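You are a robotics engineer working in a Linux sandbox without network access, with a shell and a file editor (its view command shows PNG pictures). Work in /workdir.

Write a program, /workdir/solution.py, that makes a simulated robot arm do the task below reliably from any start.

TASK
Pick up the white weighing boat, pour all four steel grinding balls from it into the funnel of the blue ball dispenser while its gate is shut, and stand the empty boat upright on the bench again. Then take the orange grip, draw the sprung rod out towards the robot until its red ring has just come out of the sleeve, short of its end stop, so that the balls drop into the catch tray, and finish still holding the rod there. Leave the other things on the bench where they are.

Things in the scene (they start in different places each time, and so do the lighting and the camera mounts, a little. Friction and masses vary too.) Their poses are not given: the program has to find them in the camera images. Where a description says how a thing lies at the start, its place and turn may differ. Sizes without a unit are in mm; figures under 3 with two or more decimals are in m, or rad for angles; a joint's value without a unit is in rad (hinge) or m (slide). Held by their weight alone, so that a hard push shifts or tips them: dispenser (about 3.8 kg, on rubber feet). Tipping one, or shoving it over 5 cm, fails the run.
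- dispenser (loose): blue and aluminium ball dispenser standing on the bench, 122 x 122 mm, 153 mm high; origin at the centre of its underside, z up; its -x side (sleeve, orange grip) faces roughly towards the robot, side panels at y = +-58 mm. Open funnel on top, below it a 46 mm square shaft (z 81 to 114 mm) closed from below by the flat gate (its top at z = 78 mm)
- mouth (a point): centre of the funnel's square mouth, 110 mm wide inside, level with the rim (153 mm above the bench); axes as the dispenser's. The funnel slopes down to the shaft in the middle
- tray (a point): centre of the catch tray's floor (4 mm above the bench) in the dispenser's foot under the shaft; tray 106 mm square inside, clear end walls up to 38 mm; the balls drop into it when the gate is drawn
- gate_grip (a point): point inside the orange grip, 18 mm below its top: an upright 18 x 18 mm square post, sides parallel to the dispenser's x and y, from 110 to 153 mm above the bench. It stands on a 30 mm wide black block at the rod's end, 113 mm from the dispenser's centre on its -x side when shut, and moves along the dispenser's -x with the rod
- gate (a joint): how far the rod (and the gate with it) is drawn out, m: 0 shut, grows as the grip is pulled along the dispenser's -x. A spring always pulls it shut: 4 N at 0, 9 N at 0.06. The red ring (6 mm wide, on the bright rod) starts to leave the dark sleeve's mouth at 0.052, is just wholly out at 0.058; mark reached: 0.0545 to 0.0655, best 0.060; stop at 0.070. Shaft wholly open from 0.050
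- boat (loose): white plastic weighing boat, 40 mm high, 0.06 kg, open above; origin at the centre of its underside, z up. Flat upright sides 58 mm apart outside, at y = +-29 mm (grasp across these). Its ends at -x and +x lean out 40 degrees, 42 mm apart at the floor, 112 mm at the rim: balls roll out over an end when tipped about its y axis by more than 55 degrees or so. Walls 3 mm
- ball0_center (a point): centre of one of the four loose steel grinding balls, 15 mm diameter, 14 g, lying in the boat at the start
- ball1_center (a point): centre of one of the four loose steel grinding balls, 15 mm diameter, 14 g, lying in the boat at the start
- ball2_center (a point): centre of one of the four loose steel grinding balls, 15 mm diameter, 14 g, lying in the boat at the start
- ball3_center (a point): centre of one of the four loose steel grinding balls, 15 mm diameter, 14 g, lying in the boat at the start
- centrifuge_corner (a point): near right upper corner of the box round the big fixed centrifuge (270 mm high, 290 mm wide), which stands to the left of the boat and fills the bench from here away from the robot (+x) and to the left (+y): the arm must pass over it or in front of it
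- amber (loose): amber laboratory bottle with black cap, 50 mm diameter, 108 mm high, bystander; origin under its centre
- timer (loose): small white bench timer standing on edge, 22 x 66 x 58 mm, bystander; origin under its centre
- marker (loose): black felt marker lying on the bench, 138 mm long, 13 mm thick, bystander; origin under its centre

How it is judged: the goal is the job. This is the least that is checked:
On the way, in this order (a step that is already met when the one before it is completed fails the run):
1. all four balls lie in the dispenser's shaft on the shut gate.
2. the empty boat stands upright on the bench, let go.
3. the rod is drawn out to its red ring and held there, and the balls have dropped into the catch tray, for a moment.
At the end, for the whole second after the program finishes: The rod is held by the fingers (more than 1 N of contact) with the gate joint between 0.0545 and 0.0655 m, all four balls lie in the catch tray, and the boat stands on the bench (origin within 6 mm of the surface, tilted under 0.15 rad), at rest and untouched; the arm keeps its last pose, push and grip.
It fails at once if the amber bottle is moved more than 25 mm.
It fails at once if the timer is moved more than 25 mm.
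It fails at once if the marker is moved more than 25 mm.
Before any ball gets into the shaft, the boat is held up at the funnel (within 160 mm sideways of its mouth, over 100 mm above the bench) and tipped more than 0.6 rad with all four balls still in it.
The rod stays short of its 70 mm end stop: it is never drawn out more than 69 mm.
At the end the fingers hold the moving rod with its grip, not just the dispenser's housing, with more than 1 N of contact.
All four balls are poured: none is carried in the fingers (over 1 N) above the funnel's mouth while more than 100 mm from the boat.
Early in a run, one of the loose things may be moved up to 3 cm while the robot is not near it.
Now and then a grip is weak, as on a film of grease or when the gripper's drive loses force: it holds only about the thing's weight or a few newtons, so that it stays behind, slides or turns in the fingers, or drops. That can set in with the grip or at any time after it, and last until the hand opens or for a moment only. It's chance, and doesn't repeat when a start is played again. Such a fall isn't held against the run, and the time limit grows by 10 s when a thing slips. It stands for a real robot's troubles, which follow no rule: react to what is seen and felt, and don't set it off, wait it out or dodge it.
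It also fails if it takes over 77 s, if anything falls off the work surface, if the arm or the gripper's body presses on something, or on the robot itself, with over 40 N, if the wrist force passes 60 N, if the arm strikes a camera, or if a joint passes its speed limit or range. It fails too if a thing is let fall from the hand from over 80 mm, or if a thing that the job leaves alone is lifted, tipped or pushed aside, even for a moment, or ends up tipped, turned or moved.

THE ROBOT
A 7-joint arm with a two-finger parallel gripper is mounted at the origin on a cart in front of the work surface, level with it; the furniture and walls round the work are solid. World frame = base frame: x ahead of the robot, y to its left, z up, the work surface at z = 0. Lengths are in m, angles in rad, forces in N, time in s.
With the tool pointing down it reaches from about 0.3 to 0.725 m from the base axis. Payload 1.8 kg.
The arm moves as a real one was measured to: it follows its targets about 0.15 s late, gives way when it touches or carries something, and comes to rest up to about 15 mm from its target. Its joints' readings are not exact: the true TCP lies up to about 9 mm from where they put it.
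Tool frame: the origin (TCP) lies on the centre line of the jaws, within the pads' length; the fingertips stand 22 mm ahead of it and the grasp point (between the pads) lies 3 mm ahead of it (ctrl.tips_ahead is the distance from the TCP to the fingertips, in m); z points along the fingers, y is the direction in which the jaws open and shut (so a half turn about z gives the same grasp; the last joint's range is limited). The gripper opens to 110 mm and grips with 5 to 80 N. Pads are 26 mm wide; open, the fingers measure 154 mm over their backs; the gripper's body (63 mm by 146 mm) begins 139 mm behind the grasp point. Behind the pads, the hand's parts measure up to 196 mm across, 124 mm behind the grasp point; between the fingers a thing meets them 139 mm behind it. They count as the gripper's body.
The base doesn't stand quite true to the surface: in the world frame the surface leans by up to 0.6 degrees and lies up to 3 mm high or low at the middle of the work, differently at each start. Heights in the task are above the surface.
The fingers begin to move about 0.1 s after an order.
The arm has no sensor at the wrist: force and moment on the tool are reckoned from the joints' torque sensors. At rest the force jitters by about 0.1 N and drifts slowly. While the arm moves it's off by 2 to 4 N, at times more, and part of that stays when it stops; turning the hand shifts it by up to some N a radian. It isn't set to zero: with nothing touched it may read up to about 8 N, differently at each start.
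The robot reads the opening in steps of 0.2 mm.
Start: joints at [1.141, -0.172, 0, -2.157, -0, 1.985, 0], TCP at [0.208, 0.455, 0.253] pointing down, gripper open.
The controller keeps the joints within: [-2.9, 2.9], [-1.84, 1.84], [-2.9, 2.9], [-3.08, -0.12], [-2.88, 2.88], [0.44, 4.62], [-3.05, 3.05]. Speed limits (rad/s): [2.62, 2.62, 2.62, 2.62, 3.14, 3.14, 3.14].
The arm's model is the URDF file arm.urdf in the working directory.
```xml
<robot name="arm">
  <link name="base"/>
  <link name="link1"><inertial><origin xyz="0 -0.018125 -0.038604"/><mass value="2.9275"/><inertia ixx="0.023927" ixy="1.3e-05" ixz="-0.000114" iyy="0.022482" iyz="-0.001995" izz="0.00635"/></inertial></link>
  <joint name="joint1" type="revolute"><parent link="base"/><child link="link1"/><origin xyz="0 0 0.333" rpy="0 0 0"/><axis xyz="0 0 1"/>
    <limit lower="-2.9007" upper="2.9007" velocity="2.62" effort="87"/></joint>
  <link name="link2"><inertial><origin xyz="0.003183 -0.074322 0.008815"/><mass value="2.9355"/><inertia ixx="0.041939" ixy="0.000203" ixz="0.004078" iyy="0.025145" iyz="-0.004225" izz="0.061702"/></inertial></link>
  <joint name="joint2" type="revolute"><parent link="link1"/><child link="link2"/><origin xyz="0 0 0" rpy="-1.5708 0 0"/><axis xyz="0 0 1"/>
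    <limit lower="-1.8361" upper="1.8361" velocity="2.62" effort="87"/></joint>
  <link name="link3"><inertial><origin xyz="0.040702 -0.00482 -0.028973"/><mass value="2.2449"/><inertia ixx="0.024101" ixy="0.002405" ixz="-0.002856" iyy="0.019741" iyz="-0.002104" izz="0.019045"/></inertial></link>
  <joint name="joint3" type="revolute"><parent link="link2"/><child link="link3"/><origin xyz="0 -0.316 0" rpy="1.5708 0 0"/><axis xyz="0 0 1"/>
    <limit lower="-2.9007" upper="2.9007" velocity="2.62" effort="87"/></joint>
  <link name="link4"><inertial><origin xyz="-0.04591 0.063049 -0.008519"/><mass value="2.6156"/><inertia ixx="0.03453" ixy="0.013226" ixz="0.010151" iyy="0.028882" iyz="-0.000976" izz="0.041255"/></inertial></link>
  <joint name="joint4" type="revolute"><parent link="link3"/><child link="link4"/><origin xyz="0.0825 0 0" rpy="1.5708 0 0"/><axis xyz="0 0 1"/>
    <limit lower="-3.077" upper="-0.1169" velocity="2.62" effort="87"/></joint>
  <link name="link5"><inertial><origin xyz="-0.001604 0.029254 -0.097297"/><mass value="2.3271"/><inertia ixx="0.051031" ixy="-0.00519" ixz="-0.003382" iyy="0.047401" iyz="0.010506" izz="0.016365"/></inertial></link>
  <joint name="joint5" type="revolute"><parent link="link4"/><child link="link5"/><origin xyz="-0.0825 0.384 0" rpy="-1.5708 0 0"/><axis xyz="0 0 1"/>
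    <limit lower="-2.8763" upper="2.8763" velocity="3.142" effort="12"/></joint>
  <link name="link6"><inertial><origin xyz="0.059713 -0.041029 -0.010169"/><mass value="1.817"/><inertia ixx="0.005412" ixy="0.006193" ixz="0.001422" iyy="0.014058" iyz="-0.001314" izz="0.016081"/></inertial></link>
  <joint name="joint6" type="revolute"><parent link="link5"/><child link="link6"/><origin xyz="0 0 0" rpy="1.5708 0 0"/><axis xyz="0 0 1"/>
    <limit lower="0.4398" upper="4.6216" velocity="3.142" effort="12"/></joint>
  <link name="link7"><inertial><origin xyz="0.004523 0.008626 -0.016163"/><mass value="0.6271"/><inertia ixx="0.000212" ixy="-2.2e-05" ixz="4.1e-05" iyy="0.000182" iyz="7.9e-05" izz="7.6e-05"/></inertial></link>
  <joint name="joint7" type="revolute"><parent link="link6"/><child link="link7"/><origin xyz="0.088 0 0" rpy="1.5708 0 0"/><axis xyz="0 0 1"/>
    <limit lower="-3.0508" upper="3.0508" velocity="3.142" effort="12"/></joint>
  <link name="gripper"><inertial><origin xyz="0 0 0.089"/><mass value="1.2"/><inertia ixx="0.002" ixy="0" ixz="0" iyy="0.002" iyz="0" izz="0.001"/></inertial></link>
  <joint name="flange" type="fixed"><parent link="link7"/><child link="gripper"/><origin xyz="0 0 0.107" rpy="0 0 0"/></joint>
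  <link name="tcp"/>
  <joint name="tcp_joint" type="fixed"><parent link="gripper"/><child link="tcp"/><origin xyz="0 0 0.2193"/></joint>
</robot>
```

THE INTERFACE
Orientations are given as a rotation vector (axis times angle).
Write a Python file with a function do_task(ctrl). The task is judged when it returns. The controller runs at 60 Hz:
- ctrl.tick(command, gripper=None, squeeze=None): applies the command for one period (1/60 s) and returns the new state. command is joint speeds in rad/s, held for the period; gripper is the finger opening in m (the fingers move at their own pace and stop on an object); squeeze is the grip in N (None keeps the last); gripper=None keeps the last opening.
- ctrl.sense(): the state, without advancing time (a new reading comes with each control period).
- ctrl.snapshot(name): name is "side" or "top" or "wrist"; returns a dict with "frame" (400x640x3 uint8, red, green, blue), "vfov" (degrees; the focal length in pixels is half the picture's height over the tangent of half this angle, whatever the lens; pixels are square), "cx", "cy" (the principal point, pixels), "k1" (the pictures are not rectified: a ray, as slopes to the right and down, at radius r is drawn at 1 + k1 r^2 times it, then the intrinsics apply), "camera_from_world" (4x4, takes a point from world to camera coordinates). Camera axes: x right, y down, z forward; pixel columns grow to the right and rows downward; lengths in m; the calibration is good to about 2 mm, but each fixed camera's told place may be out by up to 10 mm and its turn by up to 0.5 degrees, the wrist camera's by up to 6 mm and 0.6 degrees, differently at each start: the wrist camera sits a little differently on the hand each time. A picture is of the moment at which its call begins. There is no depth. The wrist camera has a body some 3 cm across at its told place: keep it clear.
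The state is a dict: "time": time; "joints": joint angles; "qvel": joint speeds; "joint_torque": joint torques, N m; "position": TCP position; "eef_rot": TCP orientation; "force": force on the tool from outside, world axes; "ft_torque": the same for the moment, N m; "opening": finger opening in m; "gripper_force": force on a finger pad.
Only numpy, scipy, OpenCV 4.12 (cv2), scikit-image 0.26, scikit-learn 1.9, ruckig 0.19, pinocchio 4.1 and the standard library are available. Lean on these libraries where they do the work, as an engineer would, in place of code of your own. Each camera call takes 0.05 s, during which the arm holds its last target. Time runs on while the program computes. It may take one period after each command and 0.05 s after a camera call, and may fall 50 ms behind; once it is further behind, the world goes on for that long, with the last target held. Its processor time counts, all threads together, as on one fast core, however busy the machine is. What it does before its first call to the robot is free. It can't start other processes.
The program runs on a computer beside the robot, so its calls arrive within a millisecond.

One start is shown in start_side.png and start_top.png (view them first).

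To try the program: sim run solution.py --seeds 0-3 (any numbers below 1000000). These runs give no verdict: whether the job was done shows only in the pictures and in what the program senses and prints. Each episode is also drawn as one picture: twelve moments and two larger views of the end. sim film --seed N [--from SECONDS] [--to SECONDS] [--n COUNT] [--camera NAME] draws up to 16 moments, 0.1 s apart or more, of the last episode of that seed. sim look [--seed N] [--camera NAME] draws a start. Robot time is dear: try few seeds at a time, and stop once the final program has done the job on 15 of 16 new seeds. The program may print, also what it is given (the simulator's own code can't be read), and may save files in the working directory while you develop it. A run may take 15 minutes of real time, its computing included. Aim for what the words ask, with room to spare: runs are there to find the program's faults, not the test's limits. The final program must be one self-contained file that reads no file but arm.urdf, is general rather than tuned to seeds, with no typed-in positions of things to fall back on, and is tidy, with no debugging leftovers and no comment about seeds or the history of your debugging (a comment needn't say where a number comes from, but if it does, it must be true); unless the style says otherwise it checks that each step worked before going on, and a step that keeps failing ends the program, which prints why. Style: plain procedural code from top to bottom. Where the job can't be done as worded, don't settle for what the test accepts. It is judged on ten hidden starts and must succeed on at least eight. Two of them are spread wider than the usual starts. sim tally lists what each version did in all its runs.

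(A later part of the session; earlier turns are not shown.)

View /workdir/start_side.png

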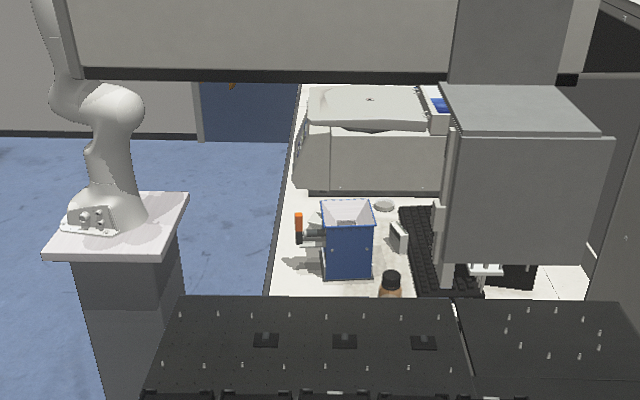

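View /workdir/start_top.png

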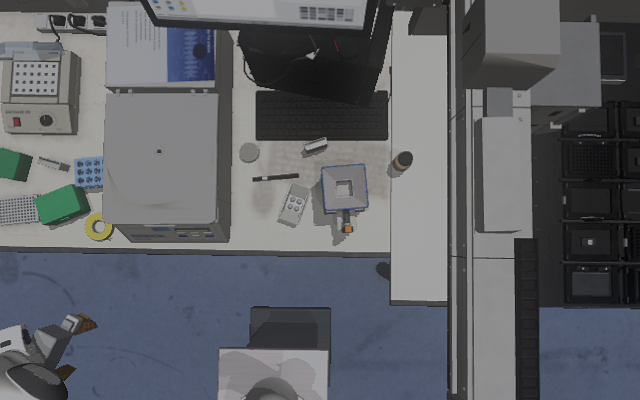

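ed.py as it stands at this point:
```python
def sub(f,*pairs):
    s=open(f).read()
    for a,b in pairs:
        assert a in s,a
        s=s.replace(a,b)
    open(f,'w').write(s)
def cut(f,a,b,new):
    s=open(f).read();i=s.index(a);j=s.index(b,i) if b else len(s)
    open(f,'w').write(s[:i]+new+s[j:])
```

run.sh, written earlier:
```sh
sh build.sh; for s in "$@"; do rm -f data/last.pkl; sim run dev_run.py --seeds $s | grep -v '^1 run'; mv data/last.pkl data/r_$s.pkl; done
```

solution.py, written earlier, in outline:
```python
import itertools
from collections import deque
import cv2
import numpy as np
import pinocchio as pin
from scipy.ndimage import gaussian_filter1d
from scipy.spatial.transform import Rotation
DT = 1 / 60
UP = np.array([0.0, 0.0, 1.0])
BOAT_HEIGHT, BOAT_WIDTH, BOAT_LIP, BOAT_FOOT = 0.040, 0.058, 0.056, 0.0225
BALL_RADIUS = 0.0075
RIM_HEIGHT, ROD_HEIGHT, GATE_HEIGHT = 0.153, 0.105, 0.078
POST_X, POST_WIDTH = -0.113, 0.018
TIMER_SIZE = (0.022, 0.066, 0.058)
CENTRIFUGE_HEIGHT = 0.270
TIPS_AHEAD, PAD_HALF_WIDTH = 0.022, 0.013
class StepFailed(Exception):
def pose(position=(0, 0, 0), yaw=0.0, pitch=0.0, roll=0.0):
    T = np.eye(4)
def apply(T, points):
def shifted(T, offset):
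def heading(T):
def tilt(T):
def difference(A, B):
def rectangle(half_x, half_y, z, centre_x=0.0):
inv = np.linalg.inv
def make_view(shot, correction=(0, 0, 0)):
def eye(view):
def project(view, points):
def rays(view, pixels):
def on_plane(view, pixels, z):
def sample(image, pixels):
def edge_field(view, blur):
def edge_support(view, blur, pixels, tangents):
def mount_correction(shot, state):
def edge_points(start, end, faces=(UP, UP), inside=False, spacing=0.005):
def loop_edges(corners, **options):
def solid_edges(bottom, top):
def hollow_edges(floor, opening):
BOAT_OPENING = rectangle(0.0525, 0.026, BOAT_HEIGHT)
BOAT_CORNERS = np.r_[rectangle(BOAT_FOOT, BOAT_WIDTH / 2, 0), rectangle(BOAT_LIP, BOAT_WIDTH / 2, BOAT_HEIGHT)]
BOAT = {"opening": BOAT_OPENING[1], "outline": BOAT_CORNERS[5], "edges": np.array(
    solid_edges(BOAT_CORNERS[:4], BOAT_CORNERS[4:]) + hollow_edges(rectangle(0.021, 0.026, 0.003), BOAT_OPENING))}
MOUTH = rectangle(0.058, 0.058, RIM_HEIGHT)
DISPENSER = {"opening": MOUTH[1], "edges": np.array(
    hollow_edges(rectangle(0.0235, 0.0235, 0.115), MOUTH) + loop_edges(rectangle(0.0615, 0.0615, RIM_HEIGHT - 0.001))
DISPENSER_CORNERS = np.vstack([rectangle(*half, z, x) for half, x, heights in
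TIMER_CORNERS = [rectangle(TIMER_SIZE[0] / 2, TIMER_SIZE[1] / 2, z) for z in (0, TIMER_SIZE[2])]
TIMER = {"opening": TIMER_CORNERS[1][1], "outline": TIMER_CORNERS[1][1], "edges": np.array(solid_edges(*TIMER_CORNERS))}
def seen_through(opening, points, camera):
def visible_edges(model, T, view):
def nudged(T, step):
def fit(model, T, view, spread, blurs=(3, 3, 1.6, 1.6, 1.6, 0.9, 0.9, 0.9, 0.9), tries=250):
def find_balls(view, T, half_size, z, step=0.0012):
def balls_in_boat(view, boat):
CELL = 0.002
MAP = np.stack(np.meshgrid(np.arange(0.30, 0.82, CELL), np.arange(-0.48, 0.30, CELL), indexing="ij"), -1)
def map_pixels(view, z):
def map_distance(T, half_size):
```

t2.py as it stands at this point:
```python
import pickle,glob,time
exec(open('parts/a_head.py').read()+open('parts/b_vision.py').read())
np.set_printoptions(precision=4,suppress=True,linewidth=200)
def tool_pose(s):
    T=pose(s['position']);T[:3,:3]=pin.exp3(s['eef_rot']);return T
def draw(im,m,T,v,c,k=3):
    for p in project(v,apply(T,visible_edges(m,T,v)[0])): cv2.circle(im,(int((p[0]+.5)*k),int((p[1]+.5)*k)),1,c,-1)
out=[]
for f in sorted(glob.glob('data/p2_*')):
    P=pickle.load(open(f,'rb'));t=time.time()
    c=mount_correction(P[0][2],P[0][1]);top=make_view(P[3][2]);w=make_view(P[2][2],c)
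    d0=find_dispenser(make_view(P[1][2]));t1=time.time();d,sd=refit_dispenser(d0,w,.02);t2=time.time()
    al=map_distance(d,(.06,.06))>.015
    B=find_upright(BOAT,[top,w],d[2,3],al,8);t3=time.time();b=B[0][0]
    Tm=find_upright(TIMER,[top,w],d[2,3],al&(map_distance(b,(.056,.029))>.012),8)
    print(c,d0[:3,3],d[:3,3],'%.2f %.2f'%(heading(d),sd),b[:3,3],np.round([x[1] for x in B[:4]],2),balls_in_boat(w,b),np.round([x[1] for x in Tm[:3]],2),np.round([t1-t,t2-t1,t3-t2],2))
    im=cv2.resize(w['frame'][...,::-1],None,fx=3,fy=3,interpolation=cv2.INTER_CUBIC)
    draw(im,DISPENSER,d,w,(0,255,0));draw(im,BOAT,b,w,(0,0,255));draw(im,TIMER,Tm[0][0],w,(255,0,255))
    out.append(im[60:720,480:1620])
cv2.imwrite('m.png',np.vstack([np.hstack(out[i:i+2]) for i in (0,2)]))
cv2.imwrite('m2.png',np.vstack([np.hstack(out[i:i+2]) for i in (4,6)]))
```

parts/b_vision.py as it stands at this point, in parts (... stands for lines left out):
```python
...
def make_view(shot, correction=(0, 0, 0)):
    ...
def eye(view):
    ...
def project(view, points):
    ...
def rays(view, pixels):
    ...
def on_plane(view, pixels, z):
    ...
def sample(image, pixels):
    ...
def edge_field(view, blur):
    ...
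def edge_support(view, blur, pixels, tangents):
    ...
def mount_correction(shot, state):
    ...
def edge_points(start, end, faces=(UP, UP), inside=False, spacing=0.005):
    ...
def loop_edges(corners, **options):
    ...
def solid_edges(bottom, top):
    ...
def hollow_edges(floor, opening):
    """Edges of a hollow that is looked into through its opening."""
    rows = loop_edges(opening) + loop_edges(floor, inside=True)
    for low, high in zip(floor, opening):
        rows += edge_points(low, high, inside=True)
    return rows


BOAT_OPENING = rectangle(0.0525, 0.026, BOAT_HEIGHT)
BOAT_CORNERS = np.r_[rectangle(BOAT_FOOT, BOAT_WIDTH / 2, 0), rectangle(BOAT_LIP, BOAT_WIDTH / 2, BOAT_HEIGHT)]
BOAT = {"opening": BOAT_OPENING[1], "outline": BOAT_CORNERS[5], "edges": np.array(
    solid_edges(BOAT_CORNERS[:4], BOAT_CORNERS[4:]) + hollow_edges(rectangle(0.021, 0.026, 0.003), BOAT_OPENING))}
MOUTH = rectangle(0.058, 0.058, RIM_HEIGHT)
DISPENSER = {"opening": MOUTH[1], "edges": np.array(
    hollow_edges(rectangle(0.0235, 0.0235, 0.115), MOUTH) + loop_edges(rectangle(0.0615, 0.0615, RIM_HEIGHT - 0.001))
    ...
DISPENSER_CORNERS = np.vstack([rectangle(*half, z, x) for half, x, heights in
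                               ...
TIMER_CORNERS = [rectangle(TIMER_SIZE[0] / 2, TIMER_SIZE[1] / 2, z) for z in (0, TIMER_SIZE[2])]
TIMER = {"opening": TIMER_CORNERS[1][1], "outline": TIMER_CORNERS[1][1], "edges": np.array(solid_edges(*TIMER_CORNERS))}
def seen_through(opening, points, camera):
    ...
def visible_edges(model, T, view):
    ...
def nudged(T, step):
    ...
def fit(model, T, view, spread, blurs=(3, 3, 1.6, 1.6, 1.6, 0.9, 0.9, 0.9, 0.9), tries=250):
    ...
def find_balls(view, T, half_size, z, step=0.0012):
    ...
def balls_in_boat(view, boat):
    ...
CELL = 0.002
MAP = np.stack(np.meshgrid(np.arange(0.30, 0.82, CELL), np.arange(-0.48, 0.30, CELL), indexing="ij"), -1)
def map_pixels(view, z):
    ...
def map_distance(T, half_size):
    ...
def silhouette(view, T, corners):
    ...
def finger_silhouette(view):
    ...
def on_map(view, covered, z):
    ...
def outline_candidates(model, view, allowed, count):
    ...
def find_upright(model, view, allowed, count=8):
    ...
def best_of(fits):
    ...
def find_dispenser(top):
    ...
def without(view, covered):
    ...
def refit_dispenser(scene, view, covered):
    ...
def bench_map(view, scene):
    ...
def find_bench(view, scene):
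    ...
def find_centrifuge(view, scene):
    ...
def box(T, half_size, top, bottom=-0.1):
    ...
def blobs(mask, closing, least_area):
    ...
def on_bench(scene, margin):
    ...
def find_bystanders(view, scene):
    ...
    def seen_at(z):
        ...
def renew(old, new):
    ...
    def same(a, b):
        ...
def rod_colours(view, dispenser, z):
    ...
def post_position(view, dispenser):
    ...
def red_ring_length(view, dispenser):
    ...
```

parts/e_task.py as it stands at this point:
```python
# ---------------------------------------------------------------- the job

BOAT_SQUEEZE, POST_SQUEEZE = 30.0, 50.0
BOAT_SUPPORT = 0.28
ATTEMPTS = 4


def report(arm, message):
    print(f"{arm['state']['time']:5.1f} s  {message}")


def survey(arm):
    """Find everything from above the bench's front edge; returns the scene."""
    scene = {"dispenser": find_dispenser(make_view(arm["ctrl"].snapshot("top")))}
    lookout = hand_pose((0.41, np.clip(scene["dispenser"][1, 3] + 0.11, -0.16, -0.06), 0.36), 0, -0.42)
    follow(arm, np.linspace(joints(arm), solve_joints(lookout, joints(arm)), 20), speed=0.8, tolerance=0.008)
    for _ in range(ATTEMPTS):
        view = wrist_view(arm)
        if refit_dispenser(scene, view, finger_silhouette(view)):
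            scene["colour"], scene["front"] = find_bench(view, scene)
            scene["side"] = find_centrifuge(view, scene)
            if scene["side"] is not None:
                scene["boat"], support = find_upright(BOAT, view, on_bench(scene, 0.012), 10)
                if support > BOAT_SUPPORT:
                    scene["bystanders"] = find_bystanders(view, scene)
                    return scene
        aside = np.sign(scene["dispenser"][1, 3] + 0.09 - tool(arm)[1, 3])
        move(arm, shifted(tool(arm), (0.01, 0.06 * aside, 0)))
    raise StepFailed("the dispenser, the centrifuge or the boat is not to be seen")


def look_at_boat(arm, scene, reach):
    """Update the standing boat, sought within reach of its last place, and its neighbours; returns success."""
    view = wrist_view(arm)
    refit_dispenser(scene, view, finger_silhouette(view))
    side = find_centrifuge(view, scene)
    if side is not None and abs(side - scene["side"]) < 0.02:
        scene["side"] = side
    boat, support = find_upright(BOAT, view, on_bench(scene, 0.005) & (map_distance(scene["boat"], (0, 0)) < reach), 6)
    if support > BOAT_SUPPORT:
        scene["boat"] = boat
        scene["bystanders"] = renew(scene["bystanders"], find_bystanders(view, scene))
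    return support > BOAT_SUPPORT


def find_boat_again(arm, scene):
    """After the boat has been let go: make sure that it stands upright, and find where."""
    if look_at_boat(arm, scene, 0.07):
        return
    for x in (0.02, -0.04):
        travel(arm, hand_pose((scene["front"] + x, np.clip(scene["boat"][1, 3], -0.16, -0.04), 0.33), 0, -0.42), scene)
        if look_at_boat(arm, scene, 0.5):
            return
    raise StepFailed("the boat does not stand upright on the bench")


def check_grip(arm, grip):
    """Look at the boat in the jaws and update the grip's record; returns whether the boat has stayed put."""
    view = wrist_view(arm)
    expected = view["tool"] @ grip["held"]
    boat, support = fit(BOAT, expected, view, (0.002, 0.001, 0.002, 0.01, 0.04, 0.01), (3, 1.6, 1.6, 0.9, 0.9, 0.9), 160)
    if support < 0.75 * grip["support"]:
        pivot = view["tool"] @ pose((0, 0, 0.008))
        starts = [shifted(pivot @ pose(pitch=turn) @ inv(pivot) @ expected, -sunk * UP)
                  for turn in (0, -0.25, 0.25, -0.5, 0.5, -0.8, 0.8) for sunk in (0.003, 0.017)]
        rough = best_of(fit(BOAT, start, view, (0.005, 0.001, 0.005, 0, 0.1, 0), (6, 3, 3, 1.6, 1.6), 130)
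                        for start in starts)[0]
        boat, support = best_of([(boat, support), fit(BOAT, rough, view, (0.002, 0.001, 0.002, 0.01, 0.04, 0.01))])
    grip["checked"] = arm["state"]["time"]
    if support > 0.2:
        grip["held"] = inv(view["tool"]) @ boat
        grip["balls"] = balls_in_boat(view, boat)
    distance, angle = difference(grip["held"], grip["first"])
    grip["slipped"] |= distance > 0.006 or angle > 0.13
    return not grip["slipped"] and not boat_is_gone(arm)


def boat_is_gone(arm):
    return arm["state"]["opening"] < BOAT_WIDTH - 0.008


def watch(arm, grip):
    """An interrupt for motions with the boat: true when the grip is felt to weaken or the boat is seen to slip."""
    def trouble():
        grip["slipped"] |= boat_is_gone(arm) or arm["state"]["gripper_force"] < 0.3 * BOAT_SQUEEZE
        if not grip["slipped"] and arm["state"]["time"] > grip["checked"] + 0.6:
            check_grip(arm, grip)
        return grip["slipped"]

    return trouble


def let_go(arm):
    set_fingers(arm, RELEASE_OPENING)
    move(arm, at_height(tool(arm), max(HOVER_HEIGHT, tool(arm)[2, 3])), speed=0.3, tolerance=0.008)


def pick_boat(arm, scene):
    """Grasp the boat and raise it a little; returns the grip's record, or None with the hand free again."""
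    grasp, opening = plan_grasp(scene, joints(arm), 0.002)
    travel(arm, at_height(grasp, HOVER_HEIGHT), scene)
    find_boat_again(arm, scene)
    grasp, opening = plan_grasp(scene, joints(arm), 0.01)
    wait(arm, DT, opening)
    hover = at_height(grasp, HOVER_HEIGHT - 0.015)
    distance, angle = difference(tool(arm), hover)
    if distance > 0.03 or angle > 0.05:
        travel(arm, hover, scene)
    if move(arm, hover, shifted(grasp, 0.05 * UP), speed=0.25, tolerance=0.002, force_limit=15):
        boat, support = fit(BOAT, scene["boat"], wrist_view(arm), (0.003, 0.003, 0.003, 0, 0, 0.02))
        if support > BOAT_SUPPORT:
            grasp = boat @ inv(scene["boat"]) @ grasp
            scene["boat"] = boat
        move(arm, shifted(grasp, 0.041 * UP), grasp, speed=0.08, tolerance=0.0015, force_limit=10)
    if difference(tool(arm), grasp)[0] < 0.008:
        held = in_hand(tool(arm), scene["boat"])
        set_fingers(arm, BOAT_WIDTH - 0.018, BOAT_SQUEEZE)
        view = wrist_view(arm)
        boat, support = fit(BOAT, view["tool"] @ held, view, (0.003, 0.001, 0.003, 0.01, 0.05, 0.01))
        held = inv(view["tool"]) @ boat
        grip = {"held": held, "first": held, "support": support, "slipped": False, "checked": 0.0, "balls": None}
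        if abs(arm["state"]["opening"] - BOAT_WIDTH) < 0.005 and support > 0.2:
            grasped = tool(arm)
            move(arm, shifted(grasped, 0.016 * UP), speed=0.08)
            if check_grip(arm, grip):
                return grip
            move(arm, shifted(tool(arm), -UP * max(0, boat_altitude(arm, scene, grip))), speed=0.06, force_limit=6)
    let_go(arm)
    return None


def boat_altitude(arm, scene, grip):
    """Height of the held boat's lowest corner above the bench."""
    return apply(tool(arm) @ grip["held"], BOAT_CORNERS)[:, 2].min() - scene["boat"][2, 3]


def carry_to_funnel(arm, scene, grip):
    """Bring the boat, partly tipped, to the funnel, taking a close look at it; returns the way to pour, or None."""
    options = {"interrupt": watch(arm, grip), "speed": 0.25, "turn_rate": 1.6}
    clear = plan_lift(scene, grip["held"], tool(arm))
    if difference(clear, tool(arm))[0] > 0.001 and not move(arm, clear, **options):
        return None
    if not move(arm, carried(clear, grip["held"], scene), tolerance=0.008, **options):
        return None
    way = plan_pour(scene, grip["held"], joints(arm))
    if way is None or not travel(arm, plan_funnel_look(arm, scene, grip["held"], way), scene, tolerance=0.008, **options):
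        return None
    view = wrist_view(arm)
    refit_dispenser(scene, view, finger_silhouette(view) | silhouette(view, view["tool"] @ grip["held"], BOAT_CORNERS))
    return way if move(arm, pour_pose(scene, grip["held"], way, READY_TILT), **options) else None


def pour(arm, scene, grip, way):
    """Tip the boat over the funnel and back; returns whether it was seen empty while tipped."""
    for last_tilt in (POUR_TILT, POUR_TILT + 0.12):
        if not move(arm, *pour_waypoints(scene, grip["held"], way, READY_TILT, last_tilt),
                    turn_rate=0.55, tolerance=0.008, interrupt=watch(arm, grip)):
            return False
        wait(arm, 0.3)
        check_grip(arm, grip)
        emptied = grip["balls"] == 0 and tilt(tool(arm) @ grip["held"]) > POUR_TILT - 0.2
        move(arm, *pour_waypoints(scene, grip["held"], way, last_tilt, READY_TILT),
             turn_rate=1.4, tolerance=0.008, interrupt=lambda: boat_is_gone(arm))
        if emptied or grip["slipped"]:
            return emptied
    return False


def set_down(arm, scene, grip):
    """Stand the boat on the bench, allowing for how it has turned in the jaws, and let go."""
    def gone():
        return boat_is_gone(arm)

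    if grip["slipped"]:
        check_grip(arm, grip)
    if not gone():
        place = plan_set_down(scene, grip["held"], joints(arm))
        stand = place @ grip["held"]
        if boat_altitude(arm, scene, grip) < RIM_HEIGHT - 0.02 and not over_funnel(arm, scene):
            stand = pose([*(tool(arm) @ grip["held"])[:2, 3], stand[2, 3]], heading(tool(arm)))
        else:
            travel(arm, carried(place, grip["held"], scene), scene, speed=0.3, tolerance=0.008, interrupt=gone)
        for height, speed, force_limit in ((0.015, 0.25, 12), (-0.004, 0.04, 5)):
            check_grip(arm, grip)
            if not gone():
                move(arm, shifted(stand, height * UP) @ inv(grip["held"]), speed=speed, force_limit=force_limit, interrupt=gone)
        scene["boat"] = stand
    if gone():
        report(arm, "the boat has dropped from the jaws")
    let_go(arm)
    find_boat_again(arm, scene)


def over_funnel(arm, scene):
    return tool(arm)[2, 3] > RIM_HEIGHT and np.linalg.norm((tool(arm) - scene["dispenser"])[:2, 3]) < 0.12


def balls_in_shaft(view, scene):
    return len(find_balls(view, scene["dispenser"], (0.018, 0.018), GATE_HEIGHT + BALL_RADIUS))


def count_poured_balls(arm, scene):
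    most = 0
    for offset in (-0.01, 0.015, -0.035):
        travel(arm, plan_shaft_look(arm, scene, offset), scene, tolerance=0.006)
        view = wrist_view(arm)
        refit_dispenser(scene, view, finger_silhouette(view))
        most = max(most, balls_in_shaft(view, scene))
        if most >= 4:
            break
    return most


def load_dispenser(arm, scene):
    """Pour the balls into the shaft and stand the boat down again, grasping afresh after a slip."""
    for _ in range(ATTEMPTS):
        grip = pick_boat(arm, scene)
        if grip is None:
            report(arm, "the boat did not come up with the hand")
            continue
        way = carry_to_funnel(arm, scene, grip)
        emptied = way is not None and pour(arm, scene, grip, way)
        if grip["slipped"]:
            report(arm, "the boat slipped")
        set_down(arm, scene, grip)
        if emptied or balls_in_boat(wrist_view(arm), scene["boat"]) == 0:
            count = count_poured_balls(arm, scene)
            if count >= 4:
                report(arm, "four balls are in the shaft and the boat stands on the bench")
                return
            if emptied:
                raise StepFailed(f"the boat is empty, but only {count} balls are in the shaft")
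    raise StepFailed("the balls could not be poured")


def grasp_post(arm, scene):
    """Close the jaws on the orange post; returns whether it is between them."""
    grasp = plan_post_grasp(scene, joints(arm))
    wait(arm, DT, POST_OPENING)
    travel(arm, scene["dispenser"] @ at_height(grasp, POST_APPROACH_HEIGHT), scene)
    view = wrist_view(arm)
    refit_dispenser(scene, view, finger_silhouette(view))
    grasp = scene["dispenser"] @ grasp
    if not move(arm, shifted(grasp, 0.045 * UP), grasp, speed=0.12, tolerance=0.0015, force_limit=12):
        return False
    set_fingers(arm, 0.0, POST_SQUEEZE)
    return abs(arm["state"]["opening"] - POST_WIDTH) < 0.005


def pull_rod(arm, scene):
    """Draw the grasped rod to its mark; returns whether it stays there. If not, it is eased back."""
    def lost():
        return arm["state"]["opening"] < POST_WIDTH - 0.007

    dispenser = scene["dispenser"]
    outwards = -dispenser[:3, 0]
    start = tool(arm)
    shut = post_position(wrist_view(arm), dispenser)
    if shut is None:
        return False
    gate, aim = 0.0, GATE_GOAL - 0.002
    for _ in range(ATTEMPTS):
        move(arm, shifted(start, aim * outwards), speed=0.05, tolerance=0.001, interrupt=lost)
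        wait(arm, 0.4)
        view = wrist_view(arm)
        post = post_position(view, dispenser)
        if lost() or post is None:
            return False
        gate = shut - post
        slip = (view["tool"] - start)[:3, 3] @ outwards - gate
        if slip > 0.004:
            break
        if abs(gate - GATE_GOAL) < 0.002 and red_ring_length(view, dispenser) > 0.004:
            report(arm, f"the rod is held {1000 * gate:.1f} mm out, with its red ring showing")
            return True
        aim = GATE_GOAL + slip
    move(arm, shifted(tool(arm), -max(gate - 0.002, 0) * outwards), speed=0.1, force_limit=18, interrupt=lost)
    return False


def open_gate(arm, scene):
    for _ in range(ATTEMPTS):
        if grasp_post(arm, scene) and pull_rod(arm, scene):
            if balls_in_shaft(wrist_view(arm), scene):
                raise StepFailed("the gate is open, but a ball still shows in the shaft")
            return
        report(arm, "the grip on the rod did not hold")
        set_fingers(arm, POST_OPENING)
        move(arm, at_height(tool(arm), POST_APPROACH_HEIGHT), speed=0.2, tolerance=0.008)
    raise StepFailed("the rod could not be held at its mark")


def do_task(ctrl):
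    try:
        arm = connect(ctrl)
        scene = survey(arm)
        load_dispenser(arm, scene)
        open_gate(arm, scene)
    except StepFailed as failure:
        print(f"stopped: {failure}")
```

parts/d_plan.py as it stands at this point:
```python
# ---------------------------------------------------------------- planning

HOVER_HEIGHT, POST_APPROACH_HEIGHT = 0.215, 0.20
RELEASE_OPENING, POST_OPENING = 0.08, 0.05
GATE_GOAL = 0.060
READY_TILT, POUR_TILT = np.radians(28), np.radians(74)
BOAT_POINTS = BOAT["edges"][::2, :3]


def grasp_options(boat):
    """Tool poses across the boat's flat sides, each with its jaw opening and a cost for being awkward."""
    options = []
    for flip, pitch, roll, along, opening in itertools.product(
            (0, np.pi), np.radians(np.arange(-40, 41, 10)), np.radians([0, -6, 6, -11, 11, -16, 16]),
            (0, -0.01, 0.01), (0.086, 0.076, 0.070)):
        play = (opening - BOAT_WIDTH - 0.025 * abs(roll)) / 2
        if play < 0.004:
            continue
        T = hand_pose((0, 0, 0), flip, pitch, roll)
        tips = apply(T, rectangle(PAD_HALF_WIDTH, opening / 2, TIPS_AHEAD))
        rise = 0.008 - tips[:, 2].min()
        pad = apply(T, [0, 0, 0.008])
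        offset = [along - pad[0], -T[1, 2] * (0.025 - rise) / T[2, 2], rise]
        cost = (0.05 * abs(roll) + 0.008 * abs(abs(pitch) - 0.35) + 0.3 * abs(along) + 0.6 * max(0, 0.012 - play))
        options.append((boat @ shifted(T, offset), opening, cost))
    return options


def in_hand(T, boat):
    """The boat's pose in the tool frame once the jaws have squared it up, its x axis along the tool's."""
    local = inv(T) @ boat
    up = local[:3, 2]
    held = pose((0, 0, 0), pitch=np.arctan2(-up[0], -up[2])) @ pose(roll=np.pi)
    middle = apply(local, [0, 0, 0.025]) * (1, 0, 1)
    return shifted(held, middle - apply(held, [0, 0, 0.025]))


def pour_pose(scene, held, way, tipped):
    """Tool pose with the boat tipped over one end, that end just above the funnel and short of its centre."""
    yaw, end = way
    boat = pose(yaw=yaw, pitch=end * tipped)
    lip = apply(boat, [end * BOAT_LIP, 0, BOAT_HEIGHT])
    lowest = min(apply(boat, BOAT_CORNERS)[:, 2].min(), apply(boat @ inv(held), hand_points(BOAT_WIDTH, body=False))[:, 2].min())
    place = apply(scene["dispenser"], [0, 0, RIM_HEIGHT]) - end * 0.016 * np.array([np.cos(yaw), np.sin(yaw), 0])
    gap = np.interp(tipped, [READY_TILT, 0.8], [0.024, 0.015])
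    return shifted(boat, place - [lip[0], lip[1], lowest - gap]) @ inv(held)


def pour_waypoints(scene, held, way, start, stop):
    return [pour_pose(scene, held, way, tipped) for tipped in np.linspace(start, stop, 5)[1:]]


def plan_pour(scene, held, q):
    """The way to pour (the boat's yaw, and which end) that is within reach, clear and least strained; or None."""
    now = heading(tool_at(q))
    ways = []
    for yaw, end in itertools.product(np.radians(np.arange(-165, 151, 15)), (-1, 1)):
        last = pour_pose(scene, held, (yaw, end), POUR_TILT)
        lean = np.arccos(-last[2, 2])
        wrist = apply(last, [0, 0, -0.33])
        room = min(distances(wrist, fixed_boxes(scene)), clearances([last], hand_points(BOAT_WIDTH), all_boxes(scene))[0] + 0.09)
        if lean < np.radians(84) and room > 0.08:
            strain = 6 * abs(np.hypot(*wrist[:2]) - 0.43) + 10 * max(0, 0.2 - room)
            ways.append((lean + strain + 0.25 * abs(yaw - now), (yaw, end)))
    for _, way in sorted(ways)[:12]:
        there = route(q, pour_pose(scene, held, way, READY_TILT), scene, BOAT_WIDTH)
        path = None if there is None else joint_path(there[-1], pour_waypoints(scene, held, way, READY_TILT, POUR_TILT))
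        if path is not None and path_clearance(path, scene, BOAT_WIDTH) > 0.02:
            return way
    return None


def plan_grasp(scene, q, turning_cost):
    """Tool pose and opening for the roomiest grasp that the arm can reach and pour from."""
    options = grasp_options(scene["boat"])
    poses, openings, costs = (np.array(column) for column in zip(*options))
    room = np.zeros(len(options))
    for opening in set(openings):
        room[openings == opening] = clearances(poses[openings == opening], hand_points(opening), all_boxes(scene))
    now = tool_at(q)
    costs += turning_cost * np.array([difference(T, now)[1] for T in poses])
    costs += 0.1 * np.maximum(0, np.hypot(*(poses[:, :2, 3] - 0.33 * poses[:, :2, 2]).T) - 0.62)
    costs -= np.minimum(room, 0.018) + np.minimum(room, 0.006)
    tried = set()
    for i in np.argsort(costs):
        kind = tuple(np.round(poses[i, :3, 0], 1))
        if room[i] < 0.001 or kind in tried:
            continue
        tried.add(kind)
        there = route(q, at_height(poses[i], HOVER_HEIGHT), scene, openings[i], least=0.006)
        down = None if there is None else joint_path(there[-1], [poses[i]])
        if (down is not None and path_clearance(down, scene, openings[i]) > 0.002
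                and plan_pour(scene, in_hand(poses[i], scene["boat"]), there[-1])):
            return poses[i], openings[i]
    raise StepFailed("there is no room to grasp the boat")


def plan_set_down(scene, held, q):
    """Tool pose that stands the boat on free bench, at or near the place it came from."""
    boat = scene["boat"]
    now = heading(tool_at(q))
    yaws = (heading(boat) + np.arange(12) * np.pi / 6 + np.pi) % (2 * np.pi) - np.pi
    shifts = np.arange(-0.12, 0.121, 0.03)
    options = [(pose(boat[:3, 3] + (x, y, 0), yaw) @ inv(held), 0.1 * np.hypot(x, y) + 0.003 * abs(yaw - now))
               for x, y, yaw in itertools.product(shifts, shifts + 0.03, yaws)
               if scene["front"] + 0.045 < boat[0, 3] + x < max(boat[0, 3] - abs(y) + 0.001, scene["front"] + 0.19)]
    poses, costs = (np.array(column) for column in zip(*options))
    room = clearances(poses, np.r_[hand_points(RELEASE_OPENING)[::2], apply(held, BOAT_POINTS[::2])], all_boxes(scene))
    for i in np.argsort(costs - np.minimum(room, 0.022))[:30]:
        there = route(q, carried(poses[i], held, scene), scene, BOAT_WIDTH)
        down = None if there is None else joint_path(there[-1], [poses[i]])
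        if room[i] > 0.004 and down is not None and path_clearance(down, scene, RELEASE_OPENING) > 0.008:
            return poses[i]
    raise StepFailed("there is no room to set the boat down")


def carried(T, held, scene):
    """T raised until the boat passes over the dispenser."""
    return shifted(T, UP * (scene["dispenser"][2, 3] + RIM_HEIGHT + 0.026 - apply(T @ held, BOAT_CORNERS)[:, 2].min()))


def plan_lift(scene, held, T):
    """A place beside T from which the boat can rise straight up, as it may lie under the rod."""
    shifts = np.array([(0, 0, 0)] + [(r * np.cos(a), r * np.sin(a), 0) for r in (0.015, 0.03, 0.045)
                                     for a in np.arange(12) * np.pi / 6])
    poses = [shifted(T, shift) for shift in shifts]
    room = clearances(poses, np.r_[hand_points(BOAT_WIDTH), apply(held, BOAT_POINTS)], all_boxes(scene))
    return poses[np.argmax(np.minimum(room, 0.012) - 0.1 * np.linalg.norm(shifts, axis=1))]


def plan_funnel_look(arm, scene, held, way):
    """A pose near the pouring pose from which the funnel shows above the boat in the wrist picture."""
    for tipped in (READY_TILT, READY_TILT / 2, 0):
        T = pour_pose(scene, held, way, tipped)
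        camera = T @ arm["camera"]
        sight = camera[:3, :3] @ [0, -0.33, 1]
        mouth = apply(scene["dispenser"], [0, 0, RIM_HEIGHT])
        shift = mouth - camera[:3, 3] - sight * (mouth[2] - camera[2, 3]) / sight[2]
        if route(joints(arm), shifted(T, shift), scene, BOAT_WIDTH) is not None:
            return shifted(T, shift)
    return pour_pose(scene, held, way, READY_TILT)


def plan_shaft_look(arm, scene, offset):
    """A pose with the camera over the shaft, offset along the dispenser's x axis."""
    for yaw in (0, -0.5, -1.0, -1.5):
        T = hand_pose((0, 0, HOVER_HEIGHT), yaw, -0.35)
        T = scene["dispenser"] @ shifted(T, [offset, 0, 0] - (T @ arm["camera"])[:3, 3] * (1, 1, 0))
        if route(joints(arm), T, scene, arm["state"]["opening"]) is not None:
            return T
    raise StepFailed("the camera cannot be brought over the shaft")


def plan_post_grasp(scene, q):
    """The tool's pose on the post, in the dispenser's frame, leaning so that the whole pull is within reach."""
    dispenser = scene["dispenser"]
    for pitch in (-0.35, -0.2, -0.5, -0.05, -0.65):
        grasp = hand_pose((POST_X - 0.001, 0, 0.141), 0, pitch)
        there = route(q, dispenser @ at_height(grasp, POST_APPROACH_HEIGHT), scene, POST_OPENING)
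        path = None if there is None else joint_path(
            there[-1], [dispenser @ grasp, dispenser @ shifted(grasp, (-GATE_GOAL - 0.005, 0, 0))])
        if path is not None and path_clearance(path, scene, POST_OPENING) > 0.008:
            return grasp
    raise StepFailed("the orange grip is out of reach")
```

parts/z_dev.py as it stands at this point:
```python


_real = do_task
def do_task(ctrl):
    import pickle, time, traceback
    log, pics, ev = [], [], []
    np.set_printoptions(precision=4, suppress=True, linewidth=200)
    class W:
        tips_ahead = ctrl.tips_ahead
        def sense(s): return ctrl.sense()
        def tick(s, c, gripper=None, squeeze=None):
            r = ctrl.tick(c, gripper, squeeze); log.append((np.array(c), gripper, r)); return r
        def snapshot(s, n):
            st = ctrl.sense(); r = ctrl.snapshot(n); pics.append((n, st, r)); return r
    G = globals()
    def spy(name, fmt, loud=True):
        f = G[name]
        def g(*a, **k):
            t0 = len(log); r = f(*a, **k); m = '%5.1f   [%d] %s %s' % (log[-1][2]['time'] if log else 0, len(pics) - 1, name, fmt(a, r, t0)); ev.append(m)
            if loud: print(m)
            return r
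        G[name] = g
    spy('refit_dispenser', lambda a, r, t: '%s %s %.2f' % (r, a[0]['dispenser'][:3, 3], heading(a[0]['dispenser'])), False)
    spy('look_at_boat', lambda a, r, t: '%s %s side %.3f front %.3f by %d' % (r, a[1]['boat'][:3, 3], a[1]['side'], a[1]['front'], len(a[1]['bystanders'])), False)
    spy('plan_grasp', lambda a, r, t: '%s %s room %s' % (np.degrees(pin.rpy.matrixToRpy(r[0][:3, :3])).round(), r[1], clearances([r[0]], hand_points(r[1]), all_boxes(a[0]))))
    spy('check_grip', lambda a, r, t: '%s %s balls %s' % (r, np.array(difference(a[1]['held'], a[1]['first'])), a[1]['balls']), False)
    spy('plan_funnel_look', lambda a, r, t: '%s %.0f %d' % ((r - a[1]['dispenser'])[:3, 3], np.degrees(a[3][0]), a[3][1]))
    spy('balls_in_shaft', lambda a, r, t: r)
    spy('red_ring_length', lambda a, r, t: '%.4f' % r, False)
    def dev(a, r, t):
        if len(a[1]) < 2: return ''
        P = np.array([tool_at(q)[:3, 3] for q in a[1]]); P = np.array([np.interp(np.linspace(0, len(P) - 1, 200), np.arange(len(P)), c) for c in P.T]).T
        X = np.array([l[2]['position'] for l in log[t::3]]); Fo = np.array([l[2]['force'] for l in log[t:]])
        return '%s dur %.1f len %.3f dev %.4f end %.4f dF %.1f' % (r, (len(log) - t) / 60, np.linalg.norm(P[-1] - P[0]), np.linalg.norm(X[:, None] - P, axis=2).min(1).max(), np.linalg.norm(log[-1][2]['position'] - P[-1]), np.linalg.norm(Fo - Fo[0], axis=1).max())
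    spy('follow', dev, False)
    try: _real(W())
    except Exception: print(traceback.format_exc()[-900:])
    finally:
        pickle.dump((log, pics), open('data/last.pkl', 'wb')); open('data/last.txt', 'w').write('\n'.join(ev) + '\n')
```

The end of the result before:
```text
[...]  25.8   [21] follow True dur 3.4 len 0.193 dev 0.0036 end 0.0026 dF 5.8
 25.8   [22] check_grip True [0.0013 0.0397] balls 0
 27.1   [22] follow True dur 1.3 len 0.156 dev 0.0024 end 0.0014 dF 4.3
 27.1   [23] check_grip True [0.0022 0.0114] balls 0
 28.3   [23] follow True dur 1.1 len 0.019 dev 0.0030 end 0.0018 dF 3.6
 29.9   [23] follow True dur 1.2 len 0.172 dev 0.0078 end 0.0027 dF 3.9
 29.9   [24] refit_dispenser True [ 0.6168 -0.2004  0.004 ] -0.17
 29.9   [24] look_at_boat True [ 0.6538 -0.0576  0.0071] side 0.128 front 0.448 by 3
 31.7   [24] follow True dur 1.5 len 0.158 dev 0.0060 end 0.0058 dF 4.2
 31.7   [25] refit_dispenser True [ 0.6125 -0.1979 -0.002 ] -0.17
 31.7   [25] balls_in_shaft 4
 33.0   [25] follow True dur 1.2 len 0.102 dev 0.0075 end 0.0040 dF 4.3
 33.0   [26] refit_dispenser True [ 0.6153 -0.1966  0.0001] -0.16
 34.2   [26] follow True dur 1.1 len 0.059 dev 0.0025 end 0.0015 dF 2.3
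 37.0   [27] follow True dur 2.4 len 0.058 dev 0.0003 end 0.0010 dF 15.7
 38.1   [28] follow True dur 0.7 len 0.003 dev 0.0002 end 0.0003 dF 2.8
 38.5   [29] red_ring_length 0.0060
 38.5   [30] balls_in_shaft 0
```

```bash
cd /workdir; cat > t11.py <<'E'
import pickle,sys
from solution import *
np.set_printoptions(precision=4,suppress=True,linewidth=200)
out=[]
for n,ii,pt in ((36,(5,8,13,19,23),-.52),(4,(5,7,9,10,11),-.17)):
  log,P=pickle.load(open(f'data/r_{n}.pkl','rb'));c=mount_correction(P[0][2],P[0][1])
  held=inv(hand_pose((0,0,.032),0,pt));row=[]
  for i in ii:
    v=make_view(P[i][2],c);T=tool_pose(P[i][1]);b=T@held
    for k in range(3): b,s=fit(BOAT,b,v,(.003,.001,.003,.01,.05,.01))
    h=inv(b)@T;print(n,i,h[:3,3],pin.rpy.matrixToRpy(h[:3,:3]),round(s,2))
    im=cv2.resize(v['frame'][90:390,255:385,::-1],None,fx=3,fy=3,interpolation=cv2.INTER_CUBIC)
    for p in project(v,apply(b,visible_edges(BOAT,b,v)[0])): cv2.circle(im,(int((p[0]+.5-255)*3),int((p[1]+.5-90)*3)),1,(0,0,255),-1)
    row.append(im)
  out.append(np.hstack(row))
cv2.imwrite('m.png',np.vstack(out))
E
python t11.py
```

View /workdir/m.png

```text
36 5 [-0.0009  0.0006  0.0401] [ 3.0722 -0.5104 -0.0093] 0.47
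36 8 [-0.0006  0.0006  0.0402] [ 3.0789 -0.5019 -0.0171] 0.47
36 13 [0.0005 0.0007 0.0402] [ 3.0564 -0.4802 -0.0112] 0.42
36 19 [-0.0005  0.0006  0.0411] [ 3.0659 -0.4948 -0.0099] 0.46
36 23 [-0.0028  0.0003  0.0415] [ 3.1071 -0.5458  0.0121] 0.51
4 5 [ 0.0001 -0.0002  0.0319] [-3.124  -0.1976 -0.0093] 0.52
4 7 [-0.     -0.0002  0.0322] [-3.1243 -0.2097 -0.008 ] 0.54
4 9 [ 0.0013 -0.      0.0333] [-3.139  -0.1569 -0.0055] 0.57
4 10 [ 0.0002 -0.0002  0.0324] [-3.1375 -0.1866 -0.0078] 0.52
4 11 [-0.0004 -0.0001  0.0322] [-3.1318 -0.1958 -0.006 ] 0.54
```

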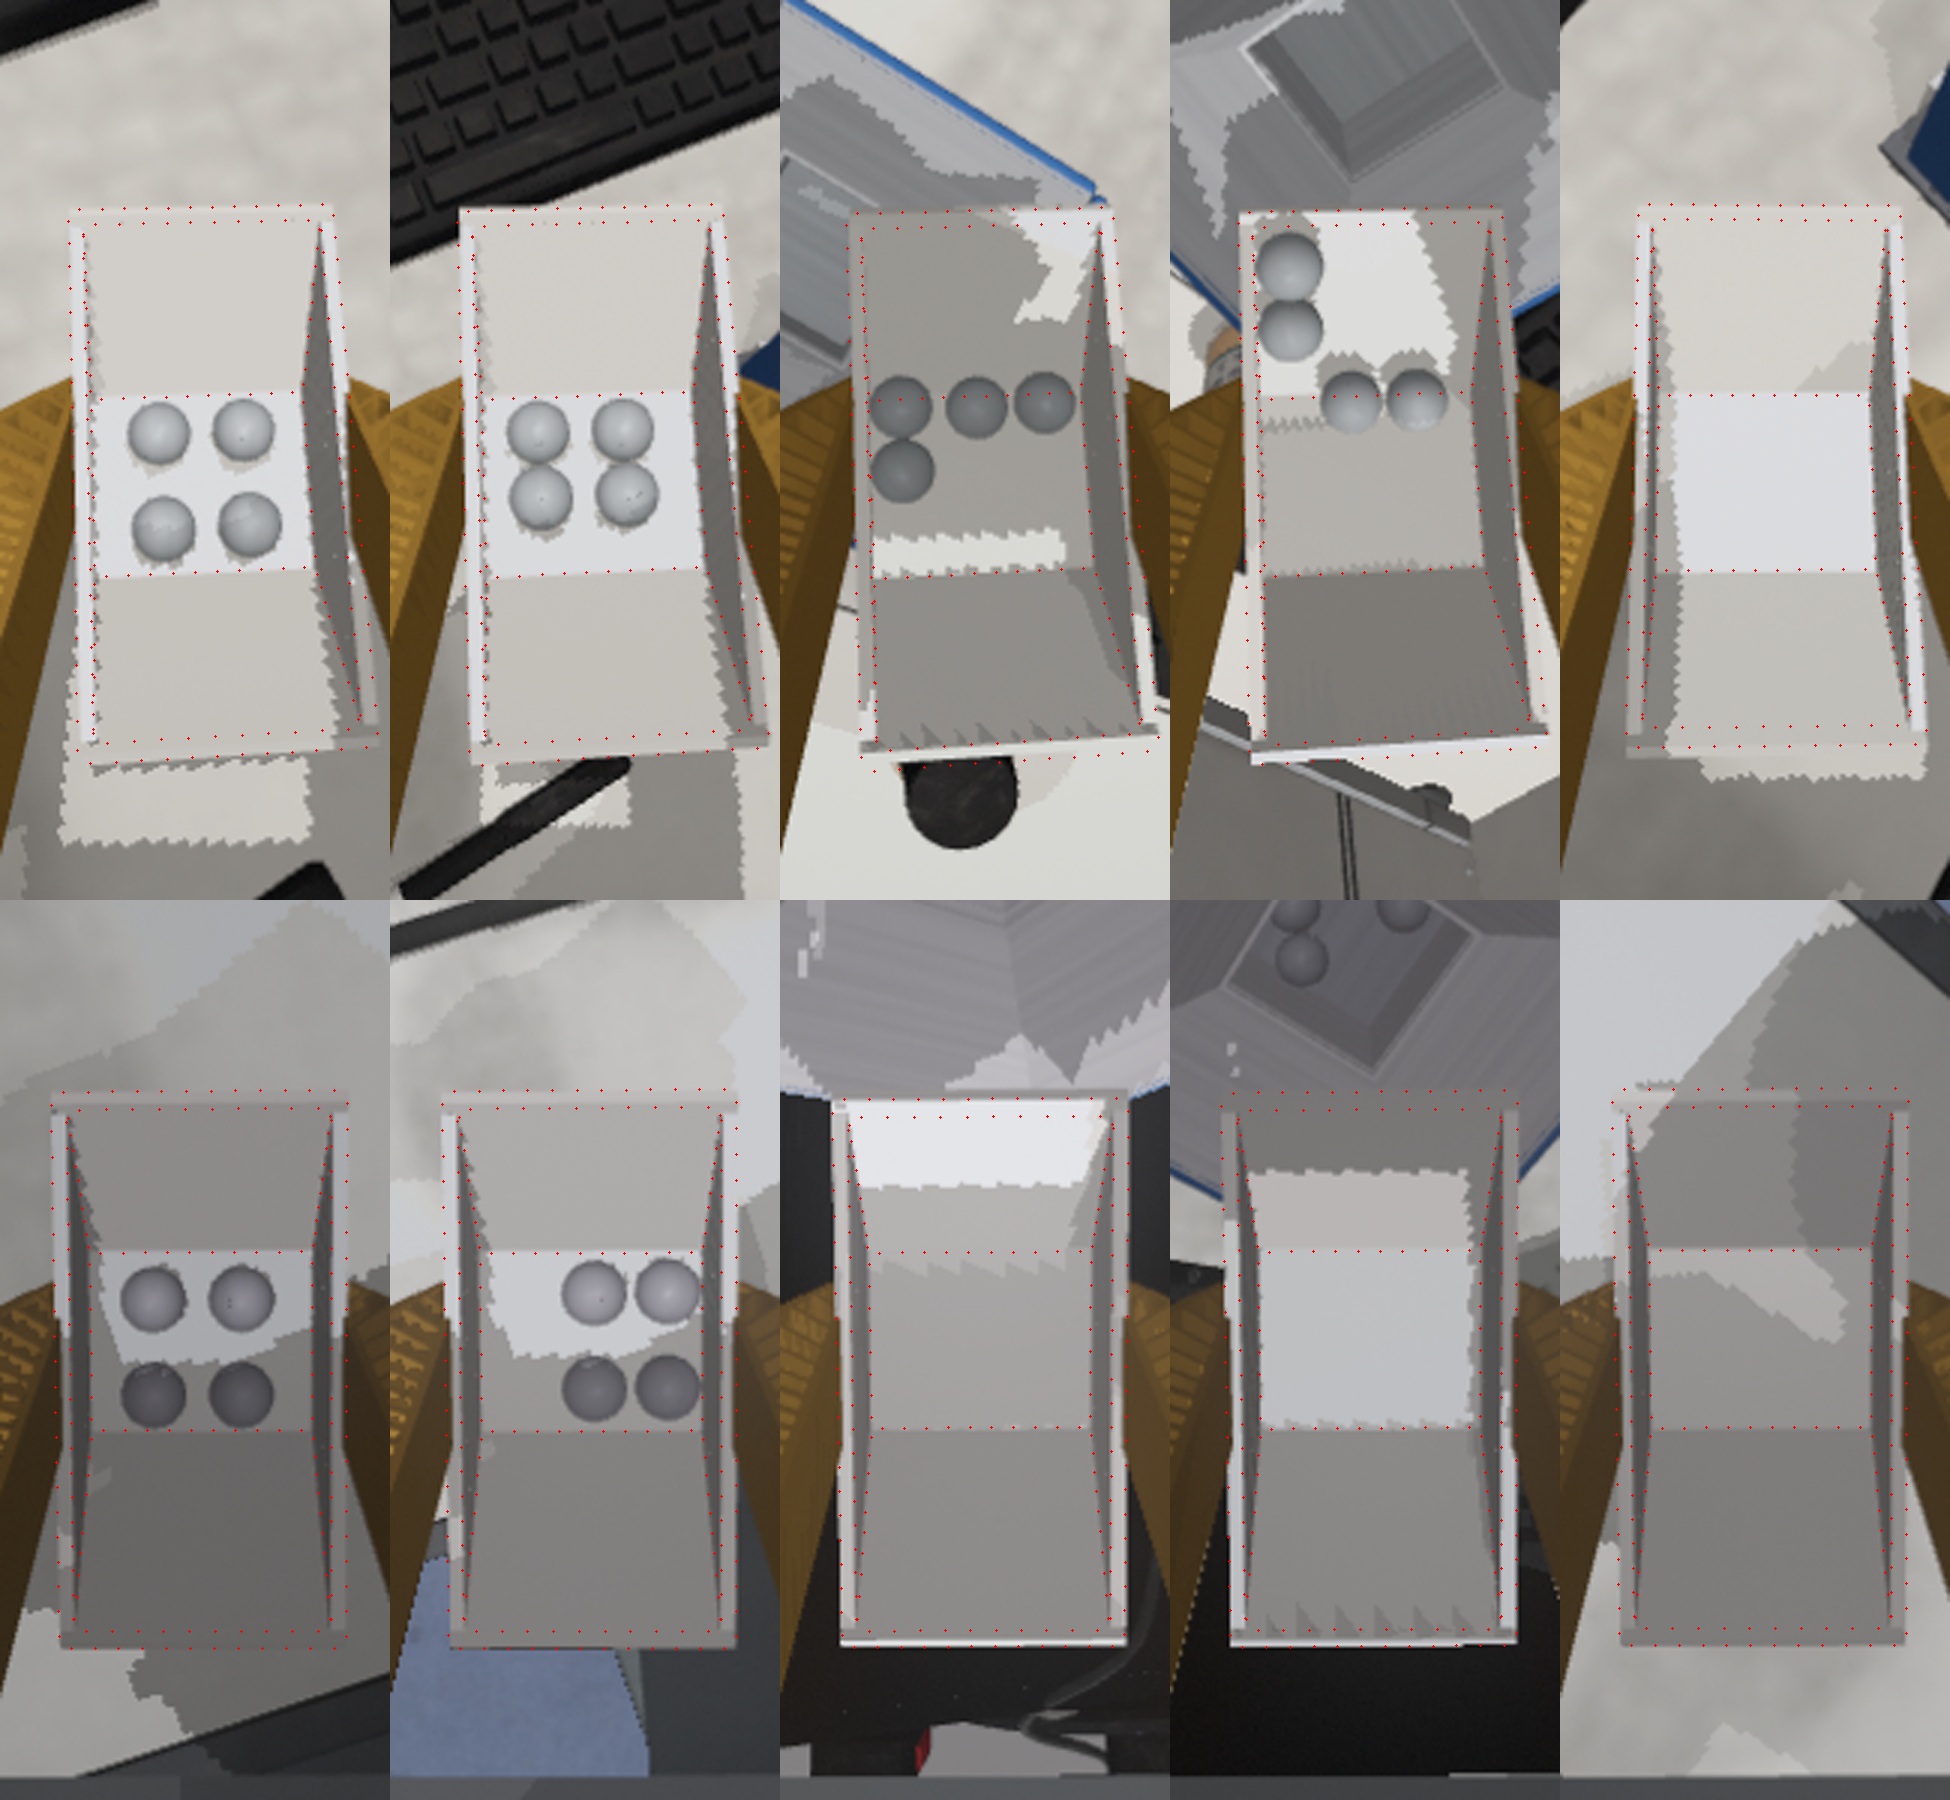

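```bash
cd /workdir; python - <<'E'
from ed import *
sub('parts/b_vision.py',("rectangle(0.0525, 0.026, BOAT_HEIGHT)","rectangle(0.0538, 0.026, BOAT_HEIGHT)"))
f='parts/e_task.py'
sub(f,('''    distance, angle = difference(grip["held"], grip["first"])
    grip["slipped"] |= distance > 0.006 or angle > 0.13
''','''    change = inv(grip["first"]) @ grip["held"]
    slid = np.linalg.norm((apply(change, BOAT_MIDDLE) - BOAT_MIDDLE)[[0, 2]])
    grip["slipped"] |= slid > 0.006 or abs(np.arctan2(change[2, 0], change[0, 0])) > 0.13
'''),('''        held = in_hand(tool(arm), scene["boat"])
''',''),('''        boat, support = fit(BOAT, view["tool"] @ held, view, (0.003, 0.001, 0.003, 0.01, 0.05, 0.01))
''','''        boat, support = best_of(fit(BOAT, start, view, (0.003, 0.002, 0.003, 0.04, 0.04, 0.01))
                                for start in (view["tool"] @ in_hand(view["tool"], scene["boat"]), scene["boat"]))
'''))
sub('parts/d_plan.py',("apply(local, [0, 0, 0.025])","apply(local, BOAT_MIDDLE)"),("apply(held, [0, 0, 0.025])","apply(held, BOAT_MIDDLE)"),("(0.025 - rise)","(BOAT_MIDDLE[2] - rise)"),('BOAT_POINTS = ','BOAT_MIDDLE = np.array([0.0, 0.0, 0.025])\nBOAT_POINTS = '))
sub('parts/z_dev.py',("np.array(difference(a[1]['held'], a[1]['first']))","np.r_[(inv(a[1]['first'])@a[1]['held'])[:3,3],pin.log3((inv(a[1]['first'])@a[1]['held'])[:3,:3])]"))
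E
sh run.sh 11 19 38 13 45
```

```text
seed 11: ran (48.75 s, 1.98 s of it while the program computed)
  peaks (forces smoothed over 0.04 s; joint_speed as a share of its limit): {'wrist_N': 12.43, 'joint_speed': 0.69}
  printed:
      2.3   [2] plan_grasp [180. -10.  13.] 0.07 room [0.0045]
      5.1   [3] plan_grasp [-169.   -0.   14.] 0.076 room [0.003]
     12.5   [8] plan_funnel_look [-0.0321  0.1587  0.2245] -90 -1
     28.9   [26] balls_in_shaft 4
     28.9 s  four balls are in the shaft and the boat stands on the bench
     38.8 s  the grip on the rod did not hold
     47.3 s  the rod is held 60.3 mm out, with its red ring showing
     47.3   [37] balls_in_shaft 0
seed 11 drawn, picture: /workdir/pics/film_24_11.png
seed 19: ran (38.43 s, 1.44 s of it while the program computed)
  peaks (forces smoothed over 0.04 s; joint_speed as a share of its limit): {'wrist_N': 11.77, 'joint_speed': 0.69}
  printed:
      2.1   [2] plan_grasp [169. -40. -32.] 0.076 room [0.0109]
      4.7   [3] plan_grasp [164. -30. -31.] 0.076 room [0.0013]
     11.8   [8] plan_funnel_look [-0.0046 -0.0725  0.2311] -90 -1
     28.6   [25] balls_in_shaft 3
     29.4   [26] balls_in_shaft 3
     30.5   [27] balls_in_shaft 4
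     30.5 s  four balls are in the shaft and the boat stands on the bench
     37.0 s  the rod is held 60.0 mm out, with its red ring showing
     37.0   [32] balls_in_shaft 0
seed 19 drawn, picture: /workdir/pics/film_25_19.png
seed 38: ran (18.82 s, 0.99 s of it while the program computed)
  peaks (forces smoothed over 0.04 s; joint_speed as a share of its limit): {'wrist_N': 3.92, 'joint_speed': 0.6}
  printed:
      2.1   [2] plan_grasp [180. -20. -71.] 0.086 room [0.0365]
      4.0   [3] plan_grasp [180. -20. -70.] 0.086 room [0.0341]
     10.2   [8] plan_funnel_look [0.0908 0.0025 0.2178] 0 -1
    stopped: the arm cannot reach [ 0.748 -0.212  0.217]
seed 38 drawn, picture: /workdir/pics/film_26_38.png
seed 13: ran (33.74 s, 1.69 s of it while the program computed)
  peaks (forces smoothed over 0.04 s; joint_speed as a share of its limit): {'wrist_N': 4.48, 'joint_speed': 0.61}
  printed:
      3.3   [3] plan_grasp [180. -10.  -2.] 0.086 room [0.0192]
      6.1   [4] plan_grasp [180. -10.  -2.] 0.086 room [0.0242]
     12.6   [9] plan_funnel_look [-0.0967  0.1584  0.2175] -60 -1
     30.5   [26] balls_in_shaft 3
     31.2   [27] balls_in_shaft 2
     32.3   [28] balls_in_shaft 3
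    stopped: the boat is empty, but only 3 balls are in the shaft
seed 13 drawn, picture: /workdir/pics/film_27_13.png
seed 45: ran (35.5 s, 1.7 s of it while the program computed)
  peaks (forces smoothed over 0.04 s; joint_speed as a share of its limit): {'wrist_N': 4.5, 'joint_speed': 0.55}
  printed:
      2.0   [2] plan_grasp [180. -20. -11.] 0.086 room [0.042]
      4.3   [3] plan_grasp [180. -10. -10.] 0.086 room [0.0289]
     11.8   [8] plan_funnel_look [ 0.0736 -0.0393  0.2164] 150 1
     12.4 s  the boat slipped
     17.0   [13] plan_grasp [180. -20. -10.] 0.086 room [0.025]
     18.6   [14] plan_grasp [180. -20. -10.] 0.086 room [0.025]
     26.1   [19] plan_funnel_look [ 0.0814 -0.0437  0.2175] 150 1
    stopped: the arm cannot reach [ 0.711 -0.232  0.217]
seed 45 drawn, picture: /workdir/pics/film_28_45.png
```

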